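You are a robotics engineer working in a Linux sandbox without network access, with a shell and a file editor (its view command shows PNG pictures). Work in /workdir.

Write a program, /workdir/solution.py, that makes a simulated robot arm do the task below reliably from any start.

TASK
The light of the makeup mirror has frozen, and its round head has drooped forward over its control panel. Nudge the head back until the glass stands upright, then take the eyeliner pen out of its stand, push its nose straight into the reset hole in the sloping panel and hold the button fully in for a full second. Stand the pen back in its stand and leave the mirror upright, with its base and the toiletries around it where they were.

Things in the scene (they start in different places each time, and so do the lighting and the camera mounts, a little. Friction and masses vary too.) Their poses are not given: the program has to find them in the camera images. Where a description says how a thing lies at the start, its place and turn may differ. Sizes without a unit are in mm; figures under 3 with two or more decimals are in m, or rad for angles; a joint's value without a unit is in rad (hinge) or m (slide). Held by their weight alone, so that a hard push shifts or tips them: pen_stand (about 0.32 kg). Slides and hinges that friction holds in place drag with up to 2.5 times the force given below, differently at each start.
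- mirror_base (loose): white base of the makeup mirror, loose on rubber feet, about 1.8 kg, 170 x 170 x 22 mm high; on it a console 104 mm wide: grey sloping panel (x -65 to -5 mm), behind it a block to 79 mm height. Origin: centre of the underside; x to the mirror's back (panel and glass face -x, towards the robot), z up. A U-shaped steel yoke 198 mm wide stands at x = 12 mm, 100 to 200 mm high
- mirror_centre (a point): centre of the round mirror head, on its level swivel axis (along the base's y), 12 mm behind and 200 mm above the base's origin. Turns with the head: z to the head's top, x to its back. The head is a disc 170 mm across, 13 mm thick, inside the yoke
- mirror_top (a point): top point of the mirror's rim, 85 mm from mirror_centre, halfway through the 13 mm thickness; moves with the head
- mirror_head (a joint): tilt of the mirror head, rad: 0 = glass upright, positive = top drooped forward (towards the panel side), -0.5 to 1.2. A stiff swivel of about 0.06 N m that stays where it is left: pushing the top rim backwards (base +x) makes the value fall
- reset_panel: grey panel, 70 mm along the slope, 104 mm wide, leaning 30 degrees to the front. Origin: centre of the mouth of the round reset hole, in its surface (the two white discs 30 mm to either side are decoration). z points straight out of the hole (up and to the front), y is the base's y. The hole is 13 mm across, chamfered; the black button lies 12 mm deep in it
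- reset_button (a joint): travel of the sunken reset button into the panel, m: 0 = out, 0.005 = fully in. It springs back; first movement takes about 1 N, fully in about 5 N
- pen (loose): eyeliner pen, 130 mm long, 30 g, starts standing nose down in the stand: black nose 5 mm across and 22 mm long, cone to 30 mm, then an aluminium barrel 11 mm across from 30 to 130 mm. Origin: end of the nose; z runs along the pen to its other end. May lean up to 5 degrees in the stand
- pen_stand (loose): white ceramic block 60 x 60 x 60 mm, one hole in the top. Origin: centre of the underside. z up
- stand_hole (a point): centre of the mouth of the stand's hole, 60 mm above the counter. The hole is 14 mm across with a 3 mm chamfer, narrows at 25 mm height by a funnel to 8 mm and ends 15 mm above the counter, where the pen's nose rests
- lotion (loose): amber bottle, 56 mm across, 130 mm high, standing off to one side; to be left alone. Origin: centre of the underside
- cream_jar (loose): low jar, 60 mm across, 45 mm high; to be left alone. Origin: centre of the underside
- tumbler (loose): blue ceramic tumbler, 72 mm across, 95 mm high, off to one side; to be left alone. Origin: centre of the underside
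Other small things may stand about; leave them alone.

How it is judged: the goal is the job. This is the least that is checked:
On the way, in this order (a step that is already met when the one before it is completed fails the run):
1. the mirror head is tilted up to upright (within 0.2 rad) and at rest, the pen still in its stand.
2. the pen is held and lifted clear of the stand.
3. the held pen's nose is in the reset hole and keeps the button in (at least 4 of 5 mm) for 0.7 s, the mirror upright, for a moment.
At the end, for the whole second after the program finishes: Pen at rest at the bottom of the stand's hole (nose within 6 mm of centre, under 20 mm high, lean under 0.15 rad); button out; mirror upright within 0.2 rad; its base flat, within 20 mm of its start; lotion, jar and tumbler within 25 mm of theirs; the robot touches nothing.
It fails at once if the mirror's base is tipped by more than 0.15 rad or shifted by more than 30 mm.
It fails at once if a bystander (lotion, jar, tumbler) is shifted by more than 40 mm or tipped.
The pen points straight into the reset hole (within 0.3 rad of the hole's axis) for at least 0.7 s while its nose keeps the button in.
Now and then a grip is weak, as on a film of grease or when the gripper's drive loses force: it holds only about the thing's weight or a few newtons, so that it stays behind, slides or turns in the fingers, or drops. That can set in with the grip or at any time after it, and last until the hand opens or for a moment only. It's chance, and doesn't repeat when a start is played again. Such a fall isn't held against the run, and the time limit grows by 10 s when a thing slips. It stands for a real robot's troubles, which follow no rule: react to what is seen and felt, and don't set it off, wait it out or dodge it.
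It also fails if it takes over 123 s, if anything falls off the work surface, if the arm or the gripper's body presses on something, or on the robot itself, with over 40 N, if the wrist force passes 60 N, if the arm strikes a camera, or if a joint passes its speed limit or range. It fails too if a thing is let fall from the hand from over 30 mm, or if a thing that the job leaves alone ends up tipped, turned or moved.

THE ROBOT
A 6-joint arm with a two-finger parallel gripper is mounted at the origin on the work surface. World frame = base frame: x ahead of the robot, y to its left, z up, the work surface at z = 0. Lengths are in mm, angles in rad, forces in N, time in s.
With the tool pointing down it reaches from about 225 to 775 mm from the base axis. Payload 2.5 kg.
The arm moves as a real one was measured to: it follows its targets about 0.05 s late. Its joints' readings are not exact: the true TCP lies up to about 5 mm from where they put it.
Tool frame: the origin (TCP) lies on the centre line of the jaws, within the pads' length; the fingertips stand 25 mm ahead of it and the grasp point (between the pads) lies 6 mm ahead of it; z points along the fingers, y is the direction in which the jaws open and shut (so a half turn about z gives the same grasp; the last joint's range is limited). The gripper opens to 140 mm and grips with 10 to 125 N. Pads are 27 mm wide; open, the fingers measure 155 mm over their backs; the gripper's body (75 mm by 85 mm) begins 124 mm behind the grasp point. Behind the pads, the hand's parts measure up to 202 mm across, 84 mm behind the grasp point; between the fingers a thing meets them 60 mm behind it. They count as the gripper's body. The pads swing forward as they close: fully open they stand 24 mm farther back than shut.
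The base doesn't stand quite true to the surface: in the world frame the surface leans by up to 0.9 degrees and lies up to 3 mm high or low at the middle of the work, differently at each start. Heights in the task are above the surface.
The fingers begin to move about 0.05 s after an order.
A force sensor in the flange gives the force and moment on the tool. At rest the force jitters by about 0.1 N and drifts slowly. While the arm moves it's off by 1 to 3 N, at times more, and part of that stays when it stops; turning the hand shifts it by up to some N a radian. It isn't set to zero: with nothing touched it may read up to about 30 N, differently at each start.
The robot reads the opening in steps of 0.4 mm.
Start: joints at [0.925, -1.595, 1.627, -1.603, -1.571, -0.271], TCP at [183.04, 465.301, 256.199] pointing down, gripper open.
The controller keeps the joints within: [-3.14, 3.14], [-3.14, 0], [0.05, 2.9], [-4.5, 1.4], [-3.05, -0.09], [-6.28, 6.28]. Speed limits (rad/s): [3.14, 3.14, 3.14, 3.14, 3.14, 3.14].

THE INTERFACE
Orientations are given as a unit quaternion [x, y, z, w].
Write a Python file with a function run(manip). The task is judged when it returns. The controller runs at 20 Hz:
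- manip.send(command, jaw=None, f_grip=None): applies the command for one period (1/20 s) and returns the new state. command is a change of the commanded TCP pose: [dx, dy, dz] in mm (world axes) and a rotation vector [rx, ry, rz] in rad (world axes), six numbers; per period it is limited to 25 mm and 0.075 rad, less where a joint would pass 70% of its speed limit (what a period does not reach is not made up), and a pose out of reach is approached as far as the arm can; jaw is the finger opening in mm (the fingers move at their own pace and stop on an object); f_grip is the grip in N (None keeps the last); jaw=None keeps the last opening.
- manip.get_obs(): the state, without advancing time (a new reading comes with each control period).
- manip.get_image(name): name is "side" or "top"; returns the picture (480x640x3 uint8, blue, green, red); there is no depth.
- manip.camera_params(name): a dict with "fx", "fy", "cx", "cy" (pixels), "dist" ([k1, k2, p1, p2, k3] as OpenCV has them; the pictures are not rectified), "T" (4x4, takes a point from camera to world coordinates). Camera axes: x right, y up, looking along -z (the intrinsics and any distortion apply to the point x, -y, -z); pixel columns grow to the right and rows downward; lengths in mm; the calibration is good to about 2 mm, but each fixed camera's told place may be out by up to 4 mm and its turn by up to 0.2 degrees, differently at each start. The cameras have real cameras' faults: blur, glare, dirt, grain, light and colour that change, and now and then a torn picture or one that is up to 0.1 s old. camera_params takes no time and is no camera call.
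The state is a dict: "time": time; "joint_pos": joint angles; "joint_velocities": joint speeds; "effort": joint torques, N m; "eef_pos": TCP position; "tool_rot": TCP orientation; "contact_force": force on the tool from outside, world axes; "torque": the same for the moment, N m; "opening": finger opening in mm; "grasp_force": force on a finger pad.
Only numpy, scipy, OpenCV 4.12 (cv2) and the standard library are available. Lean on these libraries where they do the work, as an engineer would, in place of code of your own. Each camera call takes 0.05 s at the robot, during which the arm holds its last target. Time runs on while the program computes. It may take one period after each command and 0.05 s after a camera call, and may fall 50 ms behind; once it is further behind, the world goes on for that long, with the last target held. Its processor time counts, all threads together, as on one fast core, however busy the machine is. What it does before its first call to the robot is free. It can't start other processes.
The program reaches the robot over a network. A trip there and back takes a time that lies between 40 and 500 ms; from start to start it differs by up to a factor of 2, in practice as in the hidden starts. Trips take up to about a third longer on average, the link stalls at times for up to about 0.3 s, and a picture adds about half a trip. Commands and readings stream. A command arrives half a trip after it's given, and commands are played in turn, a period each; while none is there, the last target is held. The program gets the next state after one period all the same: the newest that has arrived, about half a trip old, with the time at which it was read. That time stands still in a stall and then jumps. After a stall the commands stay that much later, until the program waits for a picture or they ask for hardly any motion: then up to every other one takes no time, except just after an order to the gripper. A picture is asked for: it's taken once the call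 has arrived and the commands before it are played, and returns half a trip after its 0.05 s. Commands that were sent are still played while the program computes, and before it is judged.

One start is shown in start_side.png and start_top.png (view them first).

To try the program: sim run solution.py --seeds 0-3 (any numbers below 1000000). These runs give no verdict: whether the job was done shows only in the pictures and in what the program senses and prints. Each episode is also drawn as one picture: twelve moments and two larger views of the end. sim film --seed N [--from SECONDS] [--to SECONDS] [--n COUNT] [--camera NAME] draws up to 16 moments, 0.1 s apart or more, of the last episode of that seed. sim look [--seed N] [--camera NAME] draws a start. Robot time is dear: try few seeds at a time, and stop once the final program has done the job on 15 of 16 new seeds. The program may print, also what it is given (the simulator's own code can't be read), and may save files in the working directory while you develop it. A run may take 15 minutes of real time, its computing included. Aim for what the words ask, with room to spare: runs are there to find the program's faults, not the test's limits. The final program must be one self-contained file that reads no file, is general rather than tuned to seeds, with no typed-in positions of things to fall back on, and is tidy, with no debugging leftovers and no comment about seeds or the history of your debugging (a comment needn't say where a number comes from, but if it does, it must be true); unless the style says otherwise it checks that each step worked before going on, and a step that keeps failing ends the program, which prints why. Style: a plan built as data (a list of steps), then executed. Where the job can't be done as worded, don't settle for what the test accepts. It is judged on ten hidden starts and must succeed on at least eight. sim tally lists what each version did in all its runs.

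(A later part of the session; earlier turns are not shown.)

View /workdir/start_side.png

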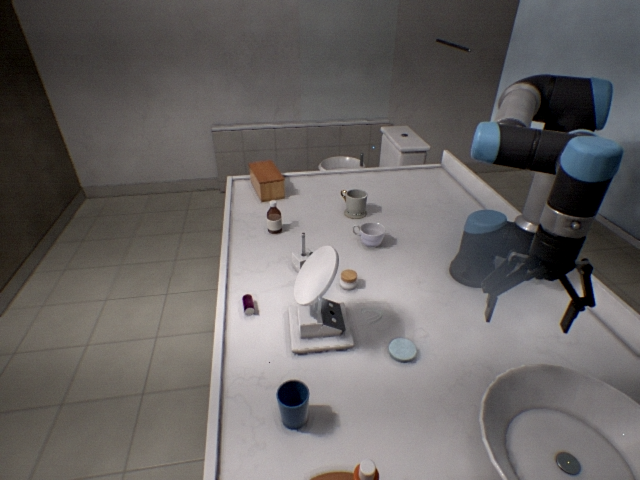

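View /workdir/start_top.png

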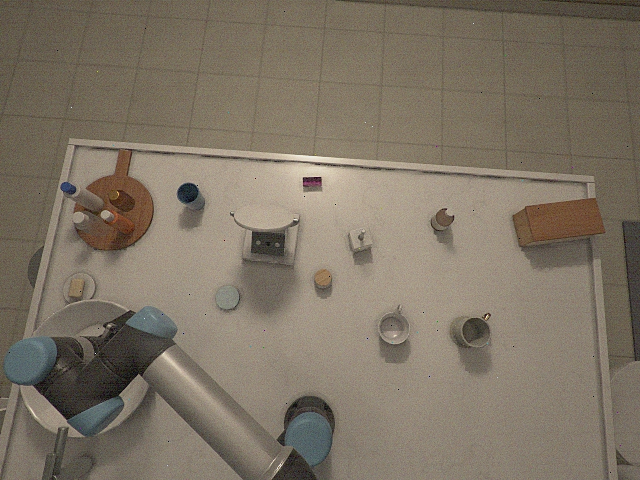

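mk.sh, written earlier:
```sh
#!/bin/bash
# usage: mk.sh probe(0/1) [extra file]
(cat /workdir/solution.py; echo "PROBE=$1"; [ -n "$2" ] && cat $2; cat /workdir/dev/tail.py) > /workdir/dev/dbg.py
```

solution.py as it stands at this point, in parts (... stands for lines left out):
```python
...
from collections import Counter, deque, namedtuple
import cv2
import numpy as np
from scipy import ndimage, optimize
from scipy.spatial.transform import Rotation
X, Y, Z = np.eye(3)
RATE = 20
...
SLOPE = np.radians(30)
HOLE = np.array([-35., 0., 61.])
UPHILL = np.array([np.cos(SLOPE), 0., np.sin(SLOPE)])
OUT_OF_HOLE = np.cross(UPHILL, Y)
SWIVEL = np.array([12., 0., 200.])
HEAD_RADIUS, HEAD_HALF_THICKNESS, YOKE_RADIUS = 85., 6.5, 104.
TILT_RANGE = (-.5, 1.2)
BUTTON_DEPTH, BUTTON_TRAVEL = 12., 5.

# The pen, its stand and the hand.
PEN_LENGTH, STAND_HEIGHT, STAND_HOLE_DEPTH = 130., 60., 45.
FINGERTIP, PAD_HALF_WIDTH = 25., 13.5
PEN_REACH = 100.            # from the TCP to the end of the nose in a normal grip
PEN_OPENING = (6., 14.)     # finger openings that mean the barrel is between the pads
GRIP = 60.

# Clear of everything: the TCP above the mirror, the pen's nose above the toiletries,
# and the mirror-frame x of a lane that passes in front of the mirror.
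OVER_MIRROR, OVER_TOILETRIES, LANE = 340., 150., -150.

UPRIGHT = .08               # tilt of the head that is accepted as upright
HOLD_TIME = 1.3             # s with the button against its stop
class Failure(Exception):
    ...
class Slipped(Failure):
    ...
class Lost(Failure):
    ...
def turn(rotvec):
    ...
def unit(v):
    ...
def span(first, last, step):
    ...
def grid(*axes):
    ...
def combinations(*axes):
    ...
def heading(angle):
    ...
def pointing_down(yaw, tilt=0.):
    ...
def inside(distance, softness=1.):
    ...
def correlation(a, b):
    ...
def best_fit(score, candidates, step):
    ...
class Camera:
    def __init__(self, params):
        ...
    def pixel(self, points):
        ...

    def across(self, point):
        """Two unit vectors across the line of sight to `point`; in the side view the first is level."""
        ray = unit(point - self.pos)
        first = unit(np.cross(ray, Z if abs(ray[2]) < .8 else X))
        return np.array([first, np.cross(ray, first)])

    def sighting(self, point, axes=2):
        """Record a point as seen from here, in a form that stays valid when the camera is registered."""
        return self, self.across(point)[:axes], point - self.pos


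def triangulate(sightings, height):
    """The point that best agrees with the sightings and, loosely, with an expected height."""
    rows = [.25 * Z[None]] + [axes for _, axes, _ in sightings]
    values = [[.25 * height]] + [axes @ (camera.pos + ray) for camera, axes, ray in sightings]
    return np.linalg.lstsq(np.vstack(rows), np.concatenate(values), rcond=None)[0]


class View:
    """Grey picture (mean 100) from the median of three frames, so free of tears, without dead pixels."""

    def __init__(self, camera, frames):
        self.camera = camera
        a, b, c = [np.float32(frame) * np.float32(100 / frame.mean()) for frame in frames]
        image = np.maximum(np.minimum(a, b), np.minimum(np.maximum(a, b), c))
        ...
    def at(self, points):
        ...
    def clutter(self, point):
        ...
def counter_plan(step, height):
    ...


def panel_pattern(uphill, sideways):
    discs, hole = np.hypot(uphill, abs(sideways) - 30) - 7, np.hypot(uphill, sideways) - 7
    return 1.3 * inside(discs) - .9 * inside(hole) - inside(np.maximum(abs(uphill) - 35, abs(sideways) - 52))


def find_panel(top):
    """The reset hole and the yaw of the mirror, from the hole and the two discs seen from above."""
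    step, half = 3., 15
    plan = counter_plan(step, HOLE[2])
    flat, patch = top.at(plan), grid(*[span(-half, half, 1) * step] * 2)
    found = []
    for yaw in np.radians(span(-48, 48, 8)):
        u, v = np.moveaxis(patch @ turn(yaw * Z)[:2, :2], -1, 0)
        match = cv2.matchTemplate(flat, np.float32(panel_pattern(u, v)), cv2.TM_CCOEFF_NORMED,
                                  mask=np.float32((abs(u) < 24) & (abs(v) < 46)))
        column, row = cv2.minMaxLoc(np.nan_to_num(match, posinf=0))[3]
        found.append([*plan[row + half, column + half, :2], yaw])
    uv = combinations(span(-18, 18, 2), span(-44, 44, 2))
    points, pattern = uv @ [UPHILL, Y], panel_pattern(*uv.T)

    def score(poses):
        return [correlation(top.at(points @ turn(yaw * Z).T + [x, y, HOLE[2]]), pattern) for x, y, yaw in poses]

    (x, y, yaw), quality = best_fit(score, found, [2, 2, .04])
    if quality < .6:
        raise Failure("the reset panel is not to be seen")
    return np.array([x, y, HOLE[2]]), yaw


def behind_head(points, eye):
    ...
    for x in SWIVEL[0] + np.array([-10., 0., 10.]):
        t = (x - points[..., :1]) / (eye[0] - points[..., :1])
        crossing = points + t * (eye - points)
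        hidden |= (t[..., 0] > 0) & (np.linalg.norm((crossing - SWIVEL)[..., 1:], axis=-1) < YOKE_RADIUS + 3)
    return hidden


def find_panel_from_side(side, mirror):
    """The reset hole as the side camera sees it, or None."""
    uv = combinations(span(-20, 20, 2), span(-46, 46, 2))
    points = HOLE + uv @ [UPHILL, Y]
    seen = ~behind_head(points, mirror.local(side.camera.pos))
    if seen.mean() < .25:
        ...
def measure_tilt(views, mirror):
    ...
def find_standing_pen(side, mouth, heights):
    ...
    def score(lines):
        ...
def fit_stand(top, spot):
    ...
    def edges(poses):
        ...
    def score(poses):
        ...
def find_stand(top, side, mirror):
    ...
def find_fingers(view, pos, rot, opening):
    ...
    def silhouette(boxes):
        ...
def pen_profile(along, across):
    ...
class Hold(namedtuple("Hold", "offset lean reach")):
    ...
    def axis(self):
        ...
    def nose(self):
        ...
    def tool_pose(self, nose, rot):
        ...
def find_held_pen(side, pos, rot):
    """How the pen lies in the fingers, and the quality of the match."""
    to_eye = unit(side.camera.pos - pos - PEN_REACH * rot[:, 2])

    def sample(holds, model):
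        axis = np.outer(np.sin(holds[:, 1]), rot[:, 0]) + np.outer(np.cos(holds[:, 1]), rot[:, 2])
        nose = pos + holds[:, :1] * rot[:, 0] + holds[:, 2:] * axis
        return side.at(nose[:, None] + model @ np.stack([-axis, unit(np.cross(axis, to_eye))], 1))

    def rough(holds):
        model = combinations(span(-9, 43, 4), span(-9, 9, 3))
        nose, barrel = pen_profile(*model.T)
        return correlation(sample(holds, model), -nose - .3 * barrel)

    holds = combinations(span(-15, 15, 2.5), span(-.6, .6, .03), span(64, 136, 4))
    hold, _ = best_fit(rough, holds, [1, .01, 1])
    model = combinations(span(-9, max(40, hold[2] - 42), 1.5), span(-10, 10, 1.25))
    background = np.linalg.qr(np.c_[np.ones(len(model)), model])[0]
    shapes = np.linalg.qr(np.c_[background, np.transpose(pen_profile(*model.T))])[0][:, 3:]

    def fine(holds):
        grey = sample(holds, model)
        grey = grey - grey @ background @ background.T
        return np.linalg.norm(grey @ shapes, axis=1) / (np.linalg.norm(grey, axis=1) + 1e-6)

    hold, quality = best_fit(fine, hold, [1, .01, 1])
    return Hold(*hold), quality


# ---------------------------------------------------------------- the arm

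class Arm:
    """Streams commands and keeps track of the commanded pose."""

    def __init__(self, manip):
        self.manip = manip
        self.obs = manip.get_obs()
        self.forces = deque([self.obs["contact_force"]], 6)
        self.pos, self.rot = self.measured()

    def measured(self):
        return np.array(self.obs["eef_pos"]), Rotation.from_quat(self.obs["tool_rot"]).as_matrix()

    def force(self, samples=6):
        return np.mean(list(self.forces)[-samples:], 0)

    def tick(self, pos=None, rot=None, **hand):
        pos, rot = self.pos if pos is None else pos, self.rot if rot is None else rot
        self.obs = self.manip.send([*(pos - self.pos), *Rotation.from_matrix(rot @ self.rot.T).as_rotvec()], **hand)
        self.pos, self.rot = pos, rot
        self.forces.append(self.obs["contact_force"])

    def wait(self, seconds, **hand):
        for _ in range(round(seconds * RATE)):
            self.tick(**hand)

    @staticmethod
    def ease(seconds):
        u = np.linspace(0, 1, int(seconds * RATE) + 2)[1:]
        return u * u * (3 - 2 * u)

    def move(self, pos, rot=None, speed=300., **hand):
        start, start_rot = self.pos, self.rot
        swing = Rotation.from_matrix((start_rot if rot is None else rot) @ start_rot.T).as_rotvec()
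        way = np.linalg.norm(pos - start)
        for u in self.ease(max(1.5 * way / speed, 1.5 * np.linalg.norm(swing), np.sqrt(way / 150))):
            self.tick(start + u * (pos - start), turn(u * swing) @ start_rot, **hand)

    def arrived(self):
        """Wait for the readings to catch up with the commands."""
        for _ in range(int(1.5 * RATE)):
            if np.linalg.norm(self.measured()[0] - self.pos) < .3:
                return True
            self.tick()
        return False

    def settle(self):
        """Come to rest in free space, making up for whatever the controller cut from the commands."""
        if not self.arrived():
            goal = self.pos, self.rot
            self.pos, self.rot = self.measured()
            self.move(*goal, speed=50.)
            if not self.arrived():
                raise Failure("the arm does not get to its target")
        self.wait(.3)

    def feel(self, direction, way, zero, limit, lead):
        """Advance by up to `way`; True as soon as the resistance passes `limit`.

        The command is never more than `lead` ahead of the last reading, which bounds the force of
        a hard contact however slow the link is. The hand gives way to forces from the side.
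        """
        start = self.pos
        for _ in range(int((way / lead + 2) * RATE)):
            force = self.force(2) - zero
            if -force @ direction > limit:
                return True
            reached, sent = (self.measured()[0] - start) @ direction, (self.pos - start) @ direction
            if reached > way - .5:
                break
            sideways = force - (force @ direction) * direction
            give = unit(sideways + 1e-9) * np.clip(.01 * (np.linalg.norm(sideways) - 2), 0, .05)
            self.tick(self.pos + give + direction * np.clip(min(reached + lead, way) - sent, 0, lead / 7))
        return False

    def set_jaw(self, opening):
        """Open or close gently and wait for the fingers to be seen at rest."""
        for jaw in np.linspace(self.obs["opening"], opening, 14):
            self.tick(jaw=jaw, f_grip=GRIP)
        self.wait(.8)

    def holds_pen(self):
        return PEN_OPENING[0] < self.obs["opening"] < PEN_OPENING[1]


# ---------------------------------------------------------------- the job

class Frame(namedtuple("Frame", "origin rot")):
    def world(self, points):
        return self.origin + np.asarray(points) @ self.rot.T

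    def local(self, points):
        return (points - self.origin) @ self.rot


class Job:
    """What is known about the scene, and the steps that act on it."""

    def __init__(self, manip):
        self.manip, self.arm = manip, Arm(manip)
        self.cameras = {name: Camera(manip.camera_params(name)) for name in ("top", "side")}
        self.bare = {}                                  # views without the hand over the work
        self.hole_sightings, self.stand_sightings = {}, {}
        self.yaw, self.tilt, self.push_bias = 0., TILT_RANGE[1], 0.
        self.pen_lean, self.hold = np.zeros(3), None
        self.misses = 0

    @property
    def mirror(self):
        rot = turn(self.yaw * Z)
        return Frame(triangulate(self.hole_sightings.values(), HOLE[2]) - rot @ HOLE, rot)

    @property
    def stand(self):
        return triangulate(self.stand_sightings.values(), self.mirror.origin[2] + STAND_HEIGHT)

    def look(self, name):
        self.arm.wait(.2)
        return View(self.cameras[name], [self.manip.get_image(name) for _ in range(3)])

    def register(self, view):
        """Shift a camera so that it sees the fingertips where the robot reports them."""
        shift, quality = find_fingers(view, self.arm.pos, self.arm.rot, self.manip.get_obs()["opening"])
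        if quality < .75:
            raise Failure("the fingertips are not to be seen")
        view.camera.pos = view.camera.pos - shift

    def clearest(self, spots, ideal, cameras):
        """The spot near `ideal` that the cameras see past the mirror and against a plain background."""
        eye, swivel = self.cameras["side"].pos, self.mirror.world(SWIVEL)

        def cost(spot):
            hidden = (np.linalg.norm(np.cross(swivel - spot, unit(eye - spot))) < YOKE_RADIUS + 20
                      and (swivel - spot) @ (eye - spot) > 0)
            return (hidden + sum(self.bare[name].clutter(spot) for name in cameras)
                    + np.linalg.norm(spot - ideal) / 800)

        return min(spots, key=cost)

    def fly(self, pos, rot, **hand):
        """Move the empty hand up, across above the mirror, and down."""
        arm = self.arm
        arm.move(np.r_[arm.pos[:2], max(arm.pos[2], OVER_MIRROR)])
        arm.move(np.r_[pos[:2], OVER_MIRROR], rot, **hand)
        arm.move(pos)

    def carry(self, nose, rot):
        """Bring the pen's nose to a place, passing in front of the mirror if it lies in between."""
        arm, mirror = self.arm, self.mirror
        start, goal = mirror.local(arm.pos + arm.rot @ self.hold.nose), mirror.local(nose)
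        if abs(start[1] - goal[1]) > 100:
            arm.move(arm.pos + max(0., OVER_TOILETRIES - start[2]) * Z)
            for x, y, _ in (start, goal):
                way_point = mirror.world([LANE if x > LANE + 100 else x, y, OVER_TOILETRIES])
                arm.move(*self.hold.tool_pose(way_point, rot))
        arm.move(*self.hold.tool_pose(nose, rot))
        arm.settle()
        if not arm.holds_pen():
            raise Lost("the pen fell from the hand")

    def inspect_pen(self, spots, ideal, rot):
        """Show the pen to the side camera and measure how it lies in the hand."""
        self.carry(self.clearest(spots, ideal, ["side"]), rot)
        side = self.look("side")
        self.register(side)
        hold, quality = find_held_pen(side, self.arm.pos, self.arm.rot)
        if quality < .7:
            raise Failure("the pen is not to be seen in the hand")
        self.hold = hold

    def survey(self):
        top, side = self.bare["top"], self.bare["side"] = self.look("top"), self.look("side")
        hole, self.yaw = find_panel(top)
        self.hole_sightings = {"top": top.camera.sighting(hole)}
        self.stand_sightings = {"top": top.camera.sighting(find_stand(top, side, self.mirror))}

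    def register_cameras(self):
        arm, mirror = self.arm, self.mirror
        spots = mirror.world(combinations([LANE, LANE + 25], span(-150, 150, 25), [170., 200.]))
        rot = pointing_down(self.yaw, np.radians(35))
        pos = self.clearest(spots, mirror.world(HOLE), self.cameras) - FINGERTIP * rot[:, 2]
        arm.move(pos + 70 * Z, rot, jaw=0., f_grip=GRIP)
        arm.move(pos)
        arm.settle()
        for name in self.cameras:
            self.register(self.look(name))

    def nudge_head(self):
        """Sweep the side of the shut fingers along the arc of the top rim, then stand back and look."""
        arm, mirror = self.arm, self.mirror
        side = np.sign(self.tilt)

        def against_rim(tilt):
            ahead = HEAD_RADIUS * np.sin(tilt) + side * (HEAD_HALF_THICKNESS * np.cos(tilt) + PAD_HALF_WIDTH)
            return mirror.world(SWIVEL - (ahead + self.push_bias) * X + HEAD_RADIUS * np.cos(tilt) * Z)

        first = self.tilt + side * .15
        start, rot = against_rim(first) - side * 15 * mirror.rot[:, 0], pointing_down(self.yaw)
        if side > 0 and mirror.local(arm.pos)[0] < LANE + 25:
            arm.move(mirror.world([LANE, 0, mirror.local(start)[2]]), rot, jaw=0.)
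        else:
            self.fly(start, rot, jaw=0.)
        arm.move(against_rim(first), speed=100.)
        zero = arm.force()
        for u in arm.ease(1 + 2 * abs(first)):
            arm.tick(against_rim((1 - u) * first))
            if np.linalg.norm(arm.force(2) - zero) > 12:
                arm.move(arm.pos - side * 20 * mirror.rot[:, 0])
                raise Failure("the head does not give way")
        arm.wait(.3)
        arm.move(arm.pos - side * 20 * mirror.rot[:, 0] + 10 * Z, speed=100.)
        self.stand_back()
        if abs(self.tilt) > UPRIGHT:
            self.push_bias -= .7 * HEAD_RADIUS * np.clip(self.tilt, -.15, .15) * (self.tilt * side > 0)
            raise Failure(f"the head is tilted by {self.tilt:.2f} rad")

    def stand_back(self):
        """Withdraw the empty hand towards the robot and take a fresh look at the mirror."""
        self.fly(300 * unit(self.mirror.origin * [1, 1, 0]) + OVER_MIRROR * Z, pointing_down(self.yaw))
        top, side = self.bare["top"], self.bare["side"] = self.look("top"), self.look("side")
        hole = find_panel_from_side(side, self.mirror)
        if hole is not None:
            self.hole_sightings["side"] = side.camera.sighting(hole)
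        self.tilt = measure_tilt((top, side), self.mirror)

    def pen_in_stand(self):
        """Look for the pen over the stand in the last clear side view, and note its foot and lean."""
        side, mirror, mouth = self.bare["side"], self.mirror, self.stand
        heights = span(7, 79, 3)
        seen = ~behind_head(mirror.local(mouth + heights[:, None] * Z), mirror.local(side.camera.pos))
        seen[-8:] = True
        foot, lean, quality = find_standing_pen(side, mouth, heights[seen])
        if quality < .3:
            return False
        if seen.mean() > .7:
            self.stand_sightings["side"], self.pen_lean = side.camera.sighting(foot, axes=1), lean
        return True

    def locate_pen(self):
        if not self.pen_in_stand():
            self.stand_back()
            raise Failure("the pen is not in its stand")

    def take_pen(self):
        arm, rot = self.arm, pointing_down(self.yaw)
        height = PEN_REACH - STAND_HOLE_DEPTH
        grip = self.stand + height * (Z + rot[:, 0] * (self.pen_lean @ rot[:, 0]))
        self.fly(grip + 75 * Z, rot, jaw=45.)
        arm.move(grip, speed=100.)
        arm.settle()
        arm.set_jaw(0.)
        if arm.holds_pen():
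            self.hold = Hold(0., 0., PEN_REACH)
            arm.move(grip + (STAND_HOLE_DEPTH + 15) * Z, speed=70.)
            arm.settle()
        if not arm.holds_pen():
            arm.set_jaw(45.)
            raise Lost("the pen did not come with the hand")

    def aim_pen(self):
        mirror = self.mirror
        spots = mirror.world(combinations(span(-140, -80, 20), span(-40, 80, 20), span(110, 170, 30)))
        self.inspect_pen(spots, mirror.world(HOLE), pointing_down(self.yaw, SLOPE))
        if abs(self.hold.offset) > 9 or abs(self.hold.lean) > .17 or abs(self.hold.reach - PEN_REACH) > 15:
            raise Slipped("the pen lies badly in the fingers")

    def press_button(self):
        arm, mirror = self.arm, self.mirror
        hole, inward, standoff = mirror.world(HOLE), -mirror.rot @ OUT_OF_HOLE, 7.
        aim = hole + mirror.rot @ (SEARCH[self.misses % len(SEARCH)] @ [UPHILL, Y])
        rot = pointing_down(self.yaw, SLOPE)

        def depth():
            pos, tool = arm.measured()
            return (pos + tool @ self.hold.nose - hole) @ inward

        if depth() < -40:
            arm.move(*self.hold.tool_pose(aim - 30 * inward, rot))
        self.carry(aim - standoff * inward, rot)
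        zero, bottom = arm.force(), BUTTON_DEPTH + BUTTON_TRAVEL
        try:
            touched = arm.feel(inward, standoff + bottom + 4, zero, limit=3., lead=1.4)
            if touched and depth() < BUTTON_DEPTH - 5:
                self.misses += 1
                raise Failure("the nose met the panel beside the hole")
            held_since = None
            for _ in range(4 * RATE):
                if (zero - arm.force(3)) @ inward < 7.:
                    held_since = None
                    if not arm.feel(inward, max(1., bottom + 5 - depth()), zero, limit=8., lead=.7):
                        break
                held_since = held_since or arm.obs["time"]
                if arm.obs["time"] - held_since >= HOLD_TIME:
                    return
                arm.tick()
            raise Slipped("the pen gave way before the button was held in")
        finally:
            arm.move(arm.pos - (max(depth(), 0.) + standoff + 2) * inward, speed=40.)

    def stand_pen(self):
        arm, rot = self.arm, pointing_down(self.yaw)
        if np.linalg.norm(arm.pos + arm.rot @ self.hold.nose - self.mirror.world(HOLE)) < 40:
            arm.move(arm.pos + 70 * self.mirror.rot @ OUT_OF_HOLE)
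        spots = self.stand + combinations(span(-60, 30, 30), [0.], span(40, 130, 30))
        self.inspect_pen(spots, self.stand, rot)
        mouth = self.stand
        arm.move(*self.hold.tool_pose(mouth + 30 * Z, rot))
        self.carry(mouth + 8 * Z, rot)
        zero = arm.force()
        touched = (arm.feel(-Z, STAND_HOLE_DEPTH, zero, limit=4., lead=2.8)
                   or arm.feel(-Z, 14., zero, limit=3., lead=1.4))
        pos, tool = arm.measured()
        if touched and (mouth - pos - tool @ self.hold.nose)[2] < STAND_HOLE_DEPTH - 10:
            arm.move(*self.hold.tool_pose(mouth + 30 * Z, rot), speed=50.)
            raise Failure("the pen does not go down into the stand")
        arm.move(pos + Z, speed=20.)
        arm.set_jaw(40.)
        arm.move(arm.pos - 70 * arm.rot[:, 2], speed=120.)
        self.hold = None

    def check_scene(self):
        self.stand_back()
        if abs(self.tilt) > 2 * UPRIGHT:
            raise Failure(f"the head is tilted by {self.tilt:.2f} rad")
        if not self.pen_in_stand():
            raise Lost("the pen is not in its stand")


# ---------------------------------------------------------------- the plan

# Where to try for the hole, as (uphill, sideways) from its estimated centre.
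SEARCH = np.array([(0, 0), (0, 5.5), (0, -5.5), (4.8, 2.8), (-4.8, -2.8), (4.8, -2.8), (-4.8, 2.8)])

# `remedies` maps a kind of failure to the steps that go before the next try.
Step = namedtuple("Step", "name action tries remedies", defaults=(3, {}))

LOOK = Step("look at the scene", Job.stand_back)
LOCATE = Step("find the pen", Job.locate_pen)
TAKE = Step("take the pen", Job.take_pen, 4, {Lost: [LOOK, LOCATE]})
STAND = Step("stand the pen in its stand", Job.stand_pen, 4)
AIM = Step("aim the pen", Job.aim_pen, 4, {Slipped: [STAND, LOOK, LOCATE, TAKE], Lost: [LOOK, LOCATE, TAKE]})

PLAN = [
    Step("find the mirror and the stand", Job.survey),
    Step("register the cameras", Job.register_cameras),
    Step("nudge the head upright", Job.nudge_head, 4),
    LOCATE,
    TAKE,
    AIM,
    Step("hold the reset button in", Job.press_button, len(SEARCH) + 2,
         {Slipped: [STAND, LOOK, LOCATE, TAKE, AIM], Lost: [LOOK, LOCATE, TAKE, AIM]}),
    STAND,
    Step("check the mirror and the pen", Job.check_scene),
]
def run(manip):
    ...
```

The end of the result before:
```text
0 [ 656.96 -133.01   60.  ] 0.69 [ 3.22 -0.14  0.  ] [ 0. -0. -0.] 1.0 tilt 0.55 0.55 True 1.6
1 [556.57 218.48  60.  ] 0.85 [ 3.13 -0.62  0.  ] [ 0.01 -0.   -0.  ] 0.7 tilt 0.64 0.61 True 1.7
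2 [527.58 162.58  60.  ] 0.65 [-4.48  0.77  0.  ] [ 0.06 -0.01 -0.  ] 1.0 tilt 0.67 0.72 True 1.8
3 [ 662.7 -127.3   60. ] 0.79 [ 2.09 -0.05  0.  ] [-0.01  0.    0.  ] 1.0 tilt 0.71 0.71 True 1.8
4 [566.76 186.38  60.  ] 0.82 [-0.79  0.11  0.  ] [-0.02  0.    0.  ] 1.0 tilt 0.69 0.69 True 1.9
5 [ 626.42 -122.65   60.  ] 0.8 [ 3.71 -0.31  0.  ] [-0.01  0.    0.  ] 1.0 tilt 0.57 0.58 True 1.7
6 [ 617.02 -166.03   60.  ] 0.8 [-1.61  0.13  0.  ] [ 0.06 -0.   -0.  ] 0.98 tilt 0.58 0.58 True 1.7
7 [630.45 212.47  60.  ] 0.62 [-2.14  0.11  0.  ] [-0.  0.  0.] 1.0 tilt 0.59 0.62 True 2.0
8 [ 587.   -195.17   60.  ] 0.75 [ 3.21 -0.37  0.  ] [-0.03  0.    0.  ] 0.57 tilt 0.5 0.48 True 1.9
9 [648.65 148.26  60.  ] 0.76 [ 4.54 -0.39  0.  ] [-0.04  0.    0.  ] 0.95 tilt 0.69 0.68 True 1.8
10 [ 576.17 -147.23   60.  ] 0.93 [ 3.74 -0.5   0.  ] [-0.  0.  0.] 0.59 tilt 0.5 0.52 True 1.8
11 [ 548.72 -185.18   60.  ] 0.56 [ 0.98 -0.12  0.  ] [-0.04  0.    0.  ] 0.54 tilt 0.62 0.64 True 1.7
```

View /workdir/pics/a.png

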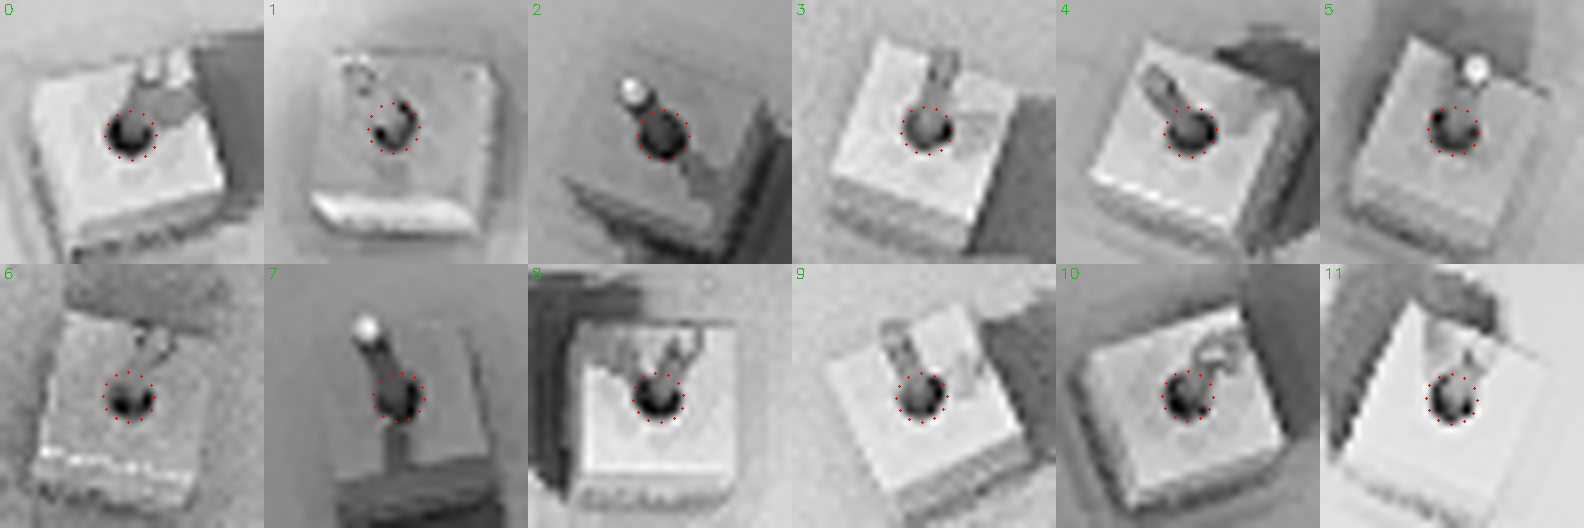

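```bash
cd /workdir; python3 - <<'E'
s=open('solution.py').read()
def rep(a,b,cnt=1):
    global s
    assert s.count(a)>=1,a
    s=s.replace(a,b)
def between(a,b,new):
    global s
    i=s.index(a); j=s.index(b,i); s=s[:i]+new+s[j:]
between('    def sighting(','class View','''    def sighting(self, point, weights=(1., 1.)):
        """Record a point as seen from here, in a form that stays valid when the camera is registered."""
        return self, np.array(weights)[:, None] * self.across(point), point - self.pos


def triangulate(sightings, height, height_weight):
    """The point that best agrees with the sightings and with an expected height."""
    rows = [height_weight * Z[None]] + [axes for _, axes, _ in sightings]
    values = [[height_weight * height]] + [axes @ (camera.pos + ray) for camera, axes, ray in sightings]
    return np.linalg.lstsq(np.vstack(rows), np.concatenate(values), rcond=None)[0]


''')
between('    @staticmethod\n    def ease','    def arrived','''    def follow(self, poses, speed=350., **hand):
        """Run through (position, orientation) pairs without stopping; a moving average rounds the corners."""
        start, start_rot = self.pos, self.rot
        knots = np.array([np.zeros(6)] + [np.r_[pos - start, Rotation.from_matrix(rot @ start_rot.T).as_rotvec()]
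                                          for pos, rot in poses])
        legs = np.diff(knots, axis=0)
        seconds = np.maximum(np.linalg.norm(legs[:, :3], axis=1) / speed, np.linalg.norm(legs[:, 3:], axis=1) / TURN_SPEED)
        times = np.r_[0, np.cumsum(seconds + 1e-6)] * RATE
        window = 2 * int(2 + speed / 130) + 1
        ticks = np.arange(-(window // 2), times[-1] + window // 2 + 1)
        path = ndimage.uniform_filter1d([np.interp(ticks, times, k) for k in knots.T], window, mode="nearest")
        for offset in path.T[1:]:
            self.tick(start + offset[:3], turn(offset[3:]) @ start_rot, **hand)

    def move(self, pos, rot=None, speed=350., **hand):
        self.follow([(pos, self.rot if rot is None else rot)], speed, **hand)

''')
rep("RATE = 20\n","RATE = 20\nTURN_SPEED = .9             # rad/s of the tool\n")
rep("        self.wait(.3)\n\n    def feel","        self.wait(.2)\n\n    def feel")
between('    def set_jaw','    def holds_pen','''    def set_jaw(self, opening):
        """Open or close gently and wait until the fingers are seen to be open, shut or gripping."""
        for jaw in np.linspace(self.obs["opening"], opening, 12):
            self.tick(jaw=jaw, f_grip=GRIP)
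        for _ in range(RATE):
            if abs(self.obs["opening"] - opening) < 2 or (opening == 0 and self.obs["grasp_force"] > GRIP / 2):
                break
            self.tick()

''')
rep("HOLE[2]) - rot @ HOLE","HOLE[2], .25) - rot @ HOLE")
rep("+ STAND_HEIGHT)\n","+ STAND_HEIGHT, 3.)\n")
rep("sighting(foot, axes=1)","sighting(foot, (2., 0.))")
between('    def fly(','    def inspect_pen','''    def fly(self, pos, rot, **hand):
        """Move the empty hand up, across above the mirror, and down."""
        arm = self.arm
        arm.follow([(np.r_[arm.pos[:2], OVER_MIRROR], arm.rot), (np.r_[pos[:2], OVER_MIRROR], rot), (pos, rot)], **hand)

    def carry(self, nose, rot):
        """Bring the pen's nose to a place, passing in front of the mirror if it lies in between."""
        arm, mirror = self.arm, self.mirror
        start, goal = mirror.local(arm.pos + arm.rot @ self.hold.nose), mirror.local(nose)
        poses = []
        if abs(start[1] - goal[1]) > 100:
            poses = [self.hold.tool_pose(mirror.world([min(x, LANE + 30), y, OVER_TOILETRIES]), rot)
                     for x, y, _ in (start, goal)]
            poses.append(self.hold.tool_pose(mirror.world([*goal[:2], max(goal[2], OVER_TOILETRIES)]), rot))
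        arm.follow(poses + [self.hold.tool_pose(nose, rot)], speed=300.)
        self.check_grip()

    def check_grip(self):
        self.arm.settle()
        if not self.arm.holds_pen():
            raise Lost("the pen is not in the hand")

''')
rep('''        arm.move(pos + 70 * Z, rot, jaw=0., f_grip=GRIP)
        arm.move(pos)
''','''        arm.follow([(pos + 70 * Z, rot), (pos, rot)], jaw=0., f_grip=GRIP)
''')
rep('''            arm.move(mirror.world([LANE, 0, mirror.local(start)[2]]), rot, jaw=0.)
        else:
            self.fly(start, rot, jaw=0.)
        arm.move(against_rim(first), speed=100.)
        zero = arm.force()
        for u in arm.ease(1 + 2 * abs(first)):
            arm.tick(against_rim((1 - u) * first))
''','''            arm.follow([(mirror.world([LANE, 0, mirror.local(start)[2]]), rot), (start, rot)], jaw=0.)
        else:
            self.fly(start, rot, jaw=0.)
        arm.move(against_rim(first), speed=100.)
        zero = arm.force()
        for phase in np.linspace(0, np.pi, int((1 + 2 * abs(first)) * RATE)):
            arm.tick(against_rim(first * (1 + np.cos(phase)) / 2))
''')
rep("        arm.wait(.3)\n        arm.move(arm.pos - side * 20 * mirror.rot[:, 0] + 10 * Z, speed=100.)","        arm.wait(.2)\n        arm.move(arm.pos - side * 20 * mirror.rot[:, 0], speed=100.)")
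rep("self.tilt, self.push_bias = 0., TILT_RANGE[1], 0.","self.tilt, self.push_bias = 0., 0., 0.")
rep('''find_stand(top, side, self.mirror))}
''','''find_stand(top, side, self.mirror))}
        self.tilt = min(TILT_RANGE[1], max(measure_tilt([top], self.mirror), .6) + .15)
''')
rep("self.pen_lean, self.hold = np.zeros(3), None","self.pen_lean, self.hold, self.mouth = np.zeros(3), None, None")
between('    def take_pen','    def aim_pen','''    def take_pen(self):
        arm, rot = self.arm, pointing_down(self.yaw)
        height = PEN_REACH - STAND_HOLE_DEPTH
        if self.mouth is None:
            spots = self.stand + combinations(span(-40, 40, 20), [0.], span(110, 150, 20))
            self.fly(self.clearest(spots, self.stand, ["side"]) + FINGERTIP * Z, rot, jaw=OPEN)
            arm.settle()
            self.register(self.look("side"))
            self.mouth = self.stand
            arm.move(self.mouth + (height + 75) * Z)
        elif np.linalg.norm((arm.pos - self.mouth)[:2]) > 20:
            self.fly(self.mouth + (height + 75) * Z, rot, jaw=OPEN)
        grip = self.mouth + height * (Z + rot[:, 0] * (self.pen_lean @ rot[:, 0]))
        arm.move(grip, rot, speed=120., jaw=OPEN)
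        arm.settle()
        arm.set_jaw(0.)
        self.hold, self.pen_lean = Hold(0., 0., PEN_REACH), np.zeros(3)
        if not arm.holds_pen():
            arm.set_jaw(OPEN)
            self.mouth = None
            raise Lost("the fingers closed on nothing")
        arm.move(grip + STAND_HOLE_DEPTH * Z, speed=70.)
        arm.move(grip + (STAND_HOLE_DEPTH + 75) * Z, speed=200.)
        self.check_grip()

''')
rep("GRIP = 60.\n","GRIP, OPEN = 60., 45.\n")
rep("span(110, 170, 30)","span(120, 180, 30)")
rep("span(64, 136, 4)","span(68, 152, 4)")
rep('''        if depth() < -40:
            arm.move(*self.hold.tool_pose(aim - 30 * inward, rot))
        self.carry(aim - standoff * inward, rot)
''','''        way_in = [standoff] if depth() > -40 else [40., standoff]
        arm.follow([self.hold.tool_pose(aim - distance * inward, rot) for distance in way_in], speed=120.)
        self.check_grip()
''')
rep("limit=3., lead=1.4)\n            if","limit=3., lead=1.6)\n            if")
between("        spots = self.stand + combinations(span(-60","    def check_scene",'''        mouth = self.mouth
        self.inspect_pen(mouth + combinations(span(-60, 30, 30), [0.], span(60, 120, 30)), mouth, rot)
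        arm.follow([self.hold.tool_pose(mouth + height * Z, rot) for height in (50., 9.)], speed=120.)
        self.check_grip()
        zero = arm.force()
        touched = (arm.feel(-Z, STAND_HOLE_DEPTH + 2, zero, limit=4., lead=3.5)
                   or arm.feel(-Z, 15., zero, limit=3., lead=1.8))
        pos, tool = arm.measured()
        if touched and (mouth - pos - tool @ self.hold.nose)[2] < STAND_HOLE_DEPTH - 10:
            arm.move(*self.hold.tool_pose(mouth + 50 * Z, rot), speed=60.)
            raise Failure("the pen does not go down into the stand")
        arm.move(pos + Z, speed=20.)
        arm.set_jaw(OPEN)
        arm.move(arm.pos + 70 * Z, speed=200.)

''')
rep("{Slipped: [STAND, LOOK, LOCATE, TAKE], Lost","{Slipped: [STAND, TAKE], Lost")
rep("{Slipped: [STAND, LOOK, LOCATE, TAKE, AIM]","{Slipped: [STAND, TAKE, AIM]")
open('solution.py','w').write(s)
E
dev/mk.sh 1; sim run dev/dbg.py --seeds 2-7 | grep -v -e 'find_panel ' -e drawn
```

```text
seed 2: ran (83.02 s, 1.56 s of it while the program computed)
  peaks (forces smoothed over 0.04 s; joint_speed as a share of its limit): {'wrist_N': 12.83, 'joint_speed': 0.46}
  printed:
             find_stand [ 662.59 -127.29   60.  ]
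             measure_tilt 0.7200000000000011
      1.7 s  find the mirror and the stand: done
             find_fingers [array([4.07, 5.16, 2.08]), 0.951]
             find_fingers [array([ 4.42,  4.55, -5.78]), 0.976]
      8.9 s  register the cameras: done
             find_panel_from_side [574.09 144.39  62.52]
             measure_tilt -0.029999999999999583
     18.9 s  nudge the head upright: done
             find_standing_pen [array([ 659.62, -132.04,   62.21]), array([ 0.01, -0.  , -0.  ]), 1.0]
     18.9 s  find the pen: done
             find_fingers [array([ 5.31, -0.74,  1.31]), 0.978]
     29.9 s  take the pen: done
             find_fingers [array([-4.  ,  1.67, -0.41]), 0.959]
             find_held_pen [array([ -0.27,   0.01, 103.15]), 0.959]
     33.1 s  aim the pen: done
             feel True way 28.0 got 21.8 F(tool) [-0.65  0.35 -3.34] side [0.2 0. ]
             feel True way 7.2 got 1.3 F(tool) [-1.66  0.76 -9.  ] side [ 0.02 -0.  ]
     46.5 s  hold the reset button in: done
       PROBE centre error (uphill, side) [-1.2 -0.3] widths [9.  8.7]
     57.8 s  probe: done
             find_fingers [array([ 3.62, -0.19,  0.36]), 0.92]
             find_held_pen [array([  1.8 ,  -0.02, 104.83]), 0.977]
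             feel False way 47.0 got 46.8 F(tool) [ 0.84 -0.09 -0.3 ] side [-0.82  0.  ]
             feel True way 15.0 got 11.9 F(tool) [-0.49 -0.27 -5.22] side [-0.24  0.  ]
     76.2 s  stand the pen in its stand: done
             find_panel_from_side [569.55 146.44  63.99]
             measure_tilt -0.03999999999999959
             find_standing_pen [array([ 655.59, -131.78,   63.29]), array([ 0.01, -0.  , -0.  ]), 1.0]
     80.1 s  check the mirror and the pen: done
       mirror [604.91 135.32   3.23] -0.31 stand [ 655.81 -131.81   63.27]
       saved /workdir/data/r_63718.pkl
seed 3: ran (80.41 s, 1.4 s of it while the program computed)
  peaks (forces smoothed over 0.04 s; joint_speed as a share of its limit): {'wrist_N': 15.85, 'joint_speed': 0.62}
  printed:
             find_stand [527.71 162.59  60.  ]
             measure_tilt 0.670000000000001
      1.7 s  find the mirror and the stand: done
             find_fingers [array([ 2.06, -2.8 ,  1.07]), 0.907]
             find_fingers [array([ 0.01, -1.21,  2.55]), 0.993]
      9.3 s  register the cameras: done
             find_panel_from_side [ 505.   -153.47   59.71]
             measure_tilt -0.029999999999999583
     19.1 s  nudge the head upright: done
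             find_standing_pen [array([521.7 , 166.19,  58.23]), array([ 0.05, -0.01, -0.  ]), 0.999]
     19.1 s  find the pen: done
             find_fingers [array([-0.36,  1.77, -2.14]), 0.965]
     29.4 s  take the pen: done
             find_fingers [array([ 0.14, -1.31,  2.15]), 0.969]
             find_held_pen [array([ -3.04,   0.03, 102.81]), 0.955]
     32.0 s  aim the pen: done
             feel True way 28.0 got 22.9 F(tool) [-0.77 -0.22 -3.04] side [ 0.68 -0.  ]
             feel True way 6.1 got 1.2 F(tool) [-1.33 -1.18 -8.92] side [ 0.05 -0.  ]
     45.4 s  hold the reset button in: done
       PROBE centre error (uphill, side) [-1.3 -1.7] widths [8.2 8.7]
     56.5 s  probe: done
             find_fingers [array([ 0.71,  2.58, -3.63]), 0.959]
             find_held_pen [array([ -0.32,   0.  , 102.64]), 0.953]
             feel False way 47.0 got 46.7 F(tool) [ 0.4   0.47 -0.49] side [ 0.19 -0.  ]
             feel True way 15.0 got 9.7 F(tool) [-0.65  0.17 -5.94] side [ 0.05 -0.  ]
     73.7 s  stand the pen in its stand: done
             find_panel_from_side [ 504.83 -154.44   64.68]
             measure_tilt -0.019999999999999574
             find_standing_pen [array([522.97, 165.04,  63.37]), array([ 0.08, -0.01, -0.  ]), 1.0]
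     77.4 s  check the mirror and the pen: done
       mirror [ 539.28 -153.54    3.31] 0.02 stand [523.31 165.01  63.34]
       saved /workdir/data/r_60920.pkl
seed 4: ran (77.22 s, 1.34 s of it while the program computed)
  peaks (forces smoothed over 0.04 s; joint_speed as a share of its limit): {'wrist_N': 13.19, 'joint_speed': 0.48}
  printed:
             find_stand [ 626.47 -122.59   60.  ]
             measure_tilt 0.570000000000001
      1.5 s  find the mirror and the stand: done
             find_fingers [array([-2.82,  2.52,  0.26]), 0.917]
             find_fingers [array([-0.79,  3.59, -2.73]), 0.99]
      8.2 s  register the cameras: done
             find_panel_from_side [575.37 219.11  62.29]
             measure_tilt 0.03000000000000047
     17.7 s  nudge the head upright: done
             find_standing_pen [array([ 632.63, -125.25,   61.85]), array([ 0., -0., -0.]), 1.0]
     17.7 s  find the pen: done
             find_fingers [array([ 5.11, -0.9 ,  0.46]), 0.984]
     27.6 s  take the pen: done
             find_fingers [array([-3.88,  0.93,  0.73]), 0.982]
             find_held_pen [array([  2.5 ,  -0.04, 102.07]), 0.924]
     30.9 s  aim the pen: done
             feel True way 28.0 got 23.4 F(tool) [-0.65  0.54 -3.36] side [-0.89 -0.  ]
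             feel True way 5.6 got 1.3 F(tool) [-1.71  1.45 -9.43] side [-0.07  0.  ]
     44.1 s  hold the reset button in: done
       PROBE centre error (uphill, side) [0.1 0.4] widths [8.8 8.9]
     55.2 s  probe: done
             find_fingers [array([ 4.32,  0.76, -2.23]), 0.985]
             find_held_pen [array([ 0.55, -0.02, 99.93]), 0.978]
             feel False way 47.0 got 46.5 F(tool) [-0.11  0.35 -0.72] side [-0.77  0.  ]
             feel True way 15.0 got 7.0 F(tool) [-1.35 -0.38 -5.37] side [-0.14  0.  ]
     70.8 s  stand the pen in its stand: done
             find_panel_from_side [570.27 220.51  65.73]
             measure_tilt -0.009999999999999565
             find_standing_pen [array([ 624.47, -124.35,   64.83]), array([ 0.01, -0.  , -0.  ]), 0.998]
     74.5 s  check the mirror and the pen: done
       mirror [606.46 212.84   4.81] -0.21 stand [ 625.1  -124.35   64.89]
       saved /workdir/data/r_69762.pkl
seed 5: ran (70.86 s, 1.52 s of it while the program computed)
  peaks (forces smoothed over 0.04 s; joint_speed as a share of its limit): {'wrist_N': 13.33, 'joint_speed': 0.69}
  printed:
             find_stand [566.74 186.37  60.  ]
             measure_tilt 0.6900000000000011
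      1.3 s  find the mirror and the stand: done
             find_fingers [array([-0.75,  0.8 , -0.32]), 0.944]
             find_fingers [array([ 2.78, -0.08, -1.12]), 0.986]
      7.9 s  register the cameras: done
             find_panel_from_side [ 501.96 -188.34   59.51]
             measure_tilt 4.440892098500626e-16
     16.8 s  nudge the head upright: done
             find_standing_pen [array([565.98, 186.18,  58.21]), array([-0.02,  0.  ,  0.  ]), 0.997]
     16.8 s  find the pen: done
             find_fingers [array([-0.93,  0.13,  0.06]), 0.959]
     25.9 s  take the pen: done
             find_fingers [array([ 1.63, -0.38, -0.05]), 0.964]
             find_held_pen [array([ 0.19, -0.01, 96.13]), 0.946]
     28.9 s  aim the pen: done
             feel True way 28.0 got 23.1 F(tool) [-0.31 -0.49 -3.35] side [-0.3 -0. ]
             feel True way 5.9 got 1.5 F(tool) [-1.53 -1.46 -9.39] side [-0.03 -0.  ]
     40.4 s  hold the reset button in: done
       PROBE centre error (uphill, side) [-1.4 -1.6] widths [8.3 8.6]
     50.9 s  probe: done
             find_fingers [array([-1.84,  1.77, -1.62]), 0.962]
             find_held_pen [array([ 1.51, -0.02, 95.47]), 0.951]
             feel False way 47.0 got 46.7 F(tool) [ 0.18 -0.11 -0.31] side [-0.77  0.  ]
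             feel True way 15.0 got 2.5 F(tool) [-1.09  0.58 -5.04] side [-0.06  0.  ]
     65.0 s  stand the pen in its stand: done
             find_panel_from_side [ 503.12 -189.6    61.27]
             measure_tilt 4.440892098500626e-16
             find_standing_pen [array([566.79, 185.69,  60.21]), array([-0.08,  0.01,  0.  ]), 0.995]
     68.4 s  check the mirror and the pen: done
       mirror [ 537.54 -194.52    0.2 ] -0.14 stand [566.93 185.65  60.22]
       saved /workdir/data/r_66782.pkl
seed 6: ran (69.38 s, 1.16 s of it while the program computed)
  peaks (forces smoothed over 0.04 s; joint_speed as a share of its limit): {'wrist_N': 13.26, 'joint_speed': 0.49}
  printed:
             find_stand [ 616.97 -165.98   60.  ]
             measure_tilt 0.580000000000001
      1.3 s  find the mirror and the stand: done
             find_fingers [array([-0.76,  0.62, -0.11]), 0.954]
             find_fingers [array([-0.57,  0.38, -0.37]), 0.994]
      6.9 s  register the cameras: done
             find_panel_from_side [567.28 155.97  61.81]
             measure_tilt 0.03000000000000047
     15.9 s  nudge the head upright: done
             find_standing_pen [array([ 621.91, -166.82,   61.17]), array([-0.03,  0.  ,  0.  ]), 0.661]
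     15.9 s  find the pen: done
             find_fingers [array([ 2.44, -0.12, -0.27]), 0.992]
     25.4 s  take the pen: done
             find_fingers [array([-2.95,  0.73,  0.39]), 0.936]
             find_held_pen [array([  3.08,  -0.06, 101.88]), 0.929]
     28.1 s  aim the pen: done
             feel True way 28.0 got 22.6 F(tool) [-0.79 -0.11 -3.17] side [-1.49 -0.  ]
             feel True way 6.4 got 1.1 F(tool) [-1.95  0.46 -9.82] side [-0.11  0.  ]
     39.8 s  hold the reset button in: done
       PROBE centre error (uphill, side) [-0.1 -1.3] widths [8.6 8.7]
     50.4 s  probe: done
             find_fingers [array([ 2.83,  0.34, -1.36]), 0.981]
             find_held_pen [array([  1.76,  -0.04, 100.66]), 0.97]
             feel True way 47.0 got 45.4 F(tool) [-1.09 -0.26 -6.17] side [-2.11 -0.  ]
     63.5 s  stand the pen in its stand: done
             find_panel_from_side [565.21 156.39  64.4 ]
             measure_tilt 0.04000000000000048
             find_standing_pen [array([ 619.4 , -166.45,   63.3 ]), array([-0.19,  0.01,  0.  ]), 0.905]
     66.9 s  check the mirror and the pen: done
       mirror [601.05 156.82   3.36] 0.01 stand [ 618.93 -166.41   63.31]
       saved /workdir/data/r_8420.pkl
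seed 7: ran (80.93 s, 1.27 s of it while the program computed)
  peaks (forces smoothed over 0.04 s; joint_speed as a share of its limit): {'wrist_N': 13.45, 'joint_speed': 0.46}
  printed:
             find_stand [630.4  212.47  60.  ]
             measure_tilt 0.590000000000001
      1.8 s  find the mirror and the stand: done
             find_fingers [array([-0.61,  1.16, -0.12]), 0.955]
             find_fingers [array([ 1.8 ,  0.14, -0.76]), 0.98]
      8.9 s  register the cameras: done
             find_panel_from_side [ 550.24 -164.51   61.46]
             measure_tilt -0.029999999999999583
     18.9 s  nudge the head upright: done
             find_standing_pen [array([629.31, 211.31,  60.53]), array([-0.01,  0.  ,  0.  ]), 1.0]
     18.9 s  find the pen: done
             find_fingers [array([ 0.19,  0.84, -0.94]), 0.983]
     29.7 s  take the pen: done
             find_fingers [array([ 1.5 , -1.2 ,  1.66]), 0.971]
             find_held_pen [array([ 0.49,  0.  , 97.18]), 0.977]
     32.9 s  aim the pen: done
             feel True way 28.0 got 22.6 F(tool) [-0.82 -0.04 -3.23] side [0.09 0.  ]
             feel True way 6.4 got 0.8 F(tool) [-2.2  -0.54 -8.5 ] side [ 0.01 -0.  ]
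     46.2 s  hold the reset button in: done
       PROBE centre error (uphill, side) [-1. -0.] widths [8.9 8.7]
     57.5 s  probe: done
             find_fingers [array([-1.34,  2.83, -3.17]), 0.976]
             find_held_pen [array([ 0.57,  0.  , 97.22]), 0.965]
             feel False way 47.0 got 46.8 F(tool) [-0.07  0.05 -0.15] side [ 0.11 -0.  ]
             feel True way 15.0 got 4.2 F(tool) [-0.92  0.68 -4.89] side [ 0.01 -0.  ]
     73.8 s  stand the pen in its stand: done
             find_panel_from_side [ 550.19 -164.43   65.64]
             measure_tilt -0.019999999999999574
             find_standing_pen [array([628.74, 210.56,  64.18]), array([ 0.04, -0.  , -0.  ]), 1.0]
     77.9 s  check the mirror and the pen: done
       mirror [ 583.34 -173.35    4.16] -0.27 stand [628.92 210.54  64.19]
       saved /workdir/data/r_45718.pkl
6 run
```

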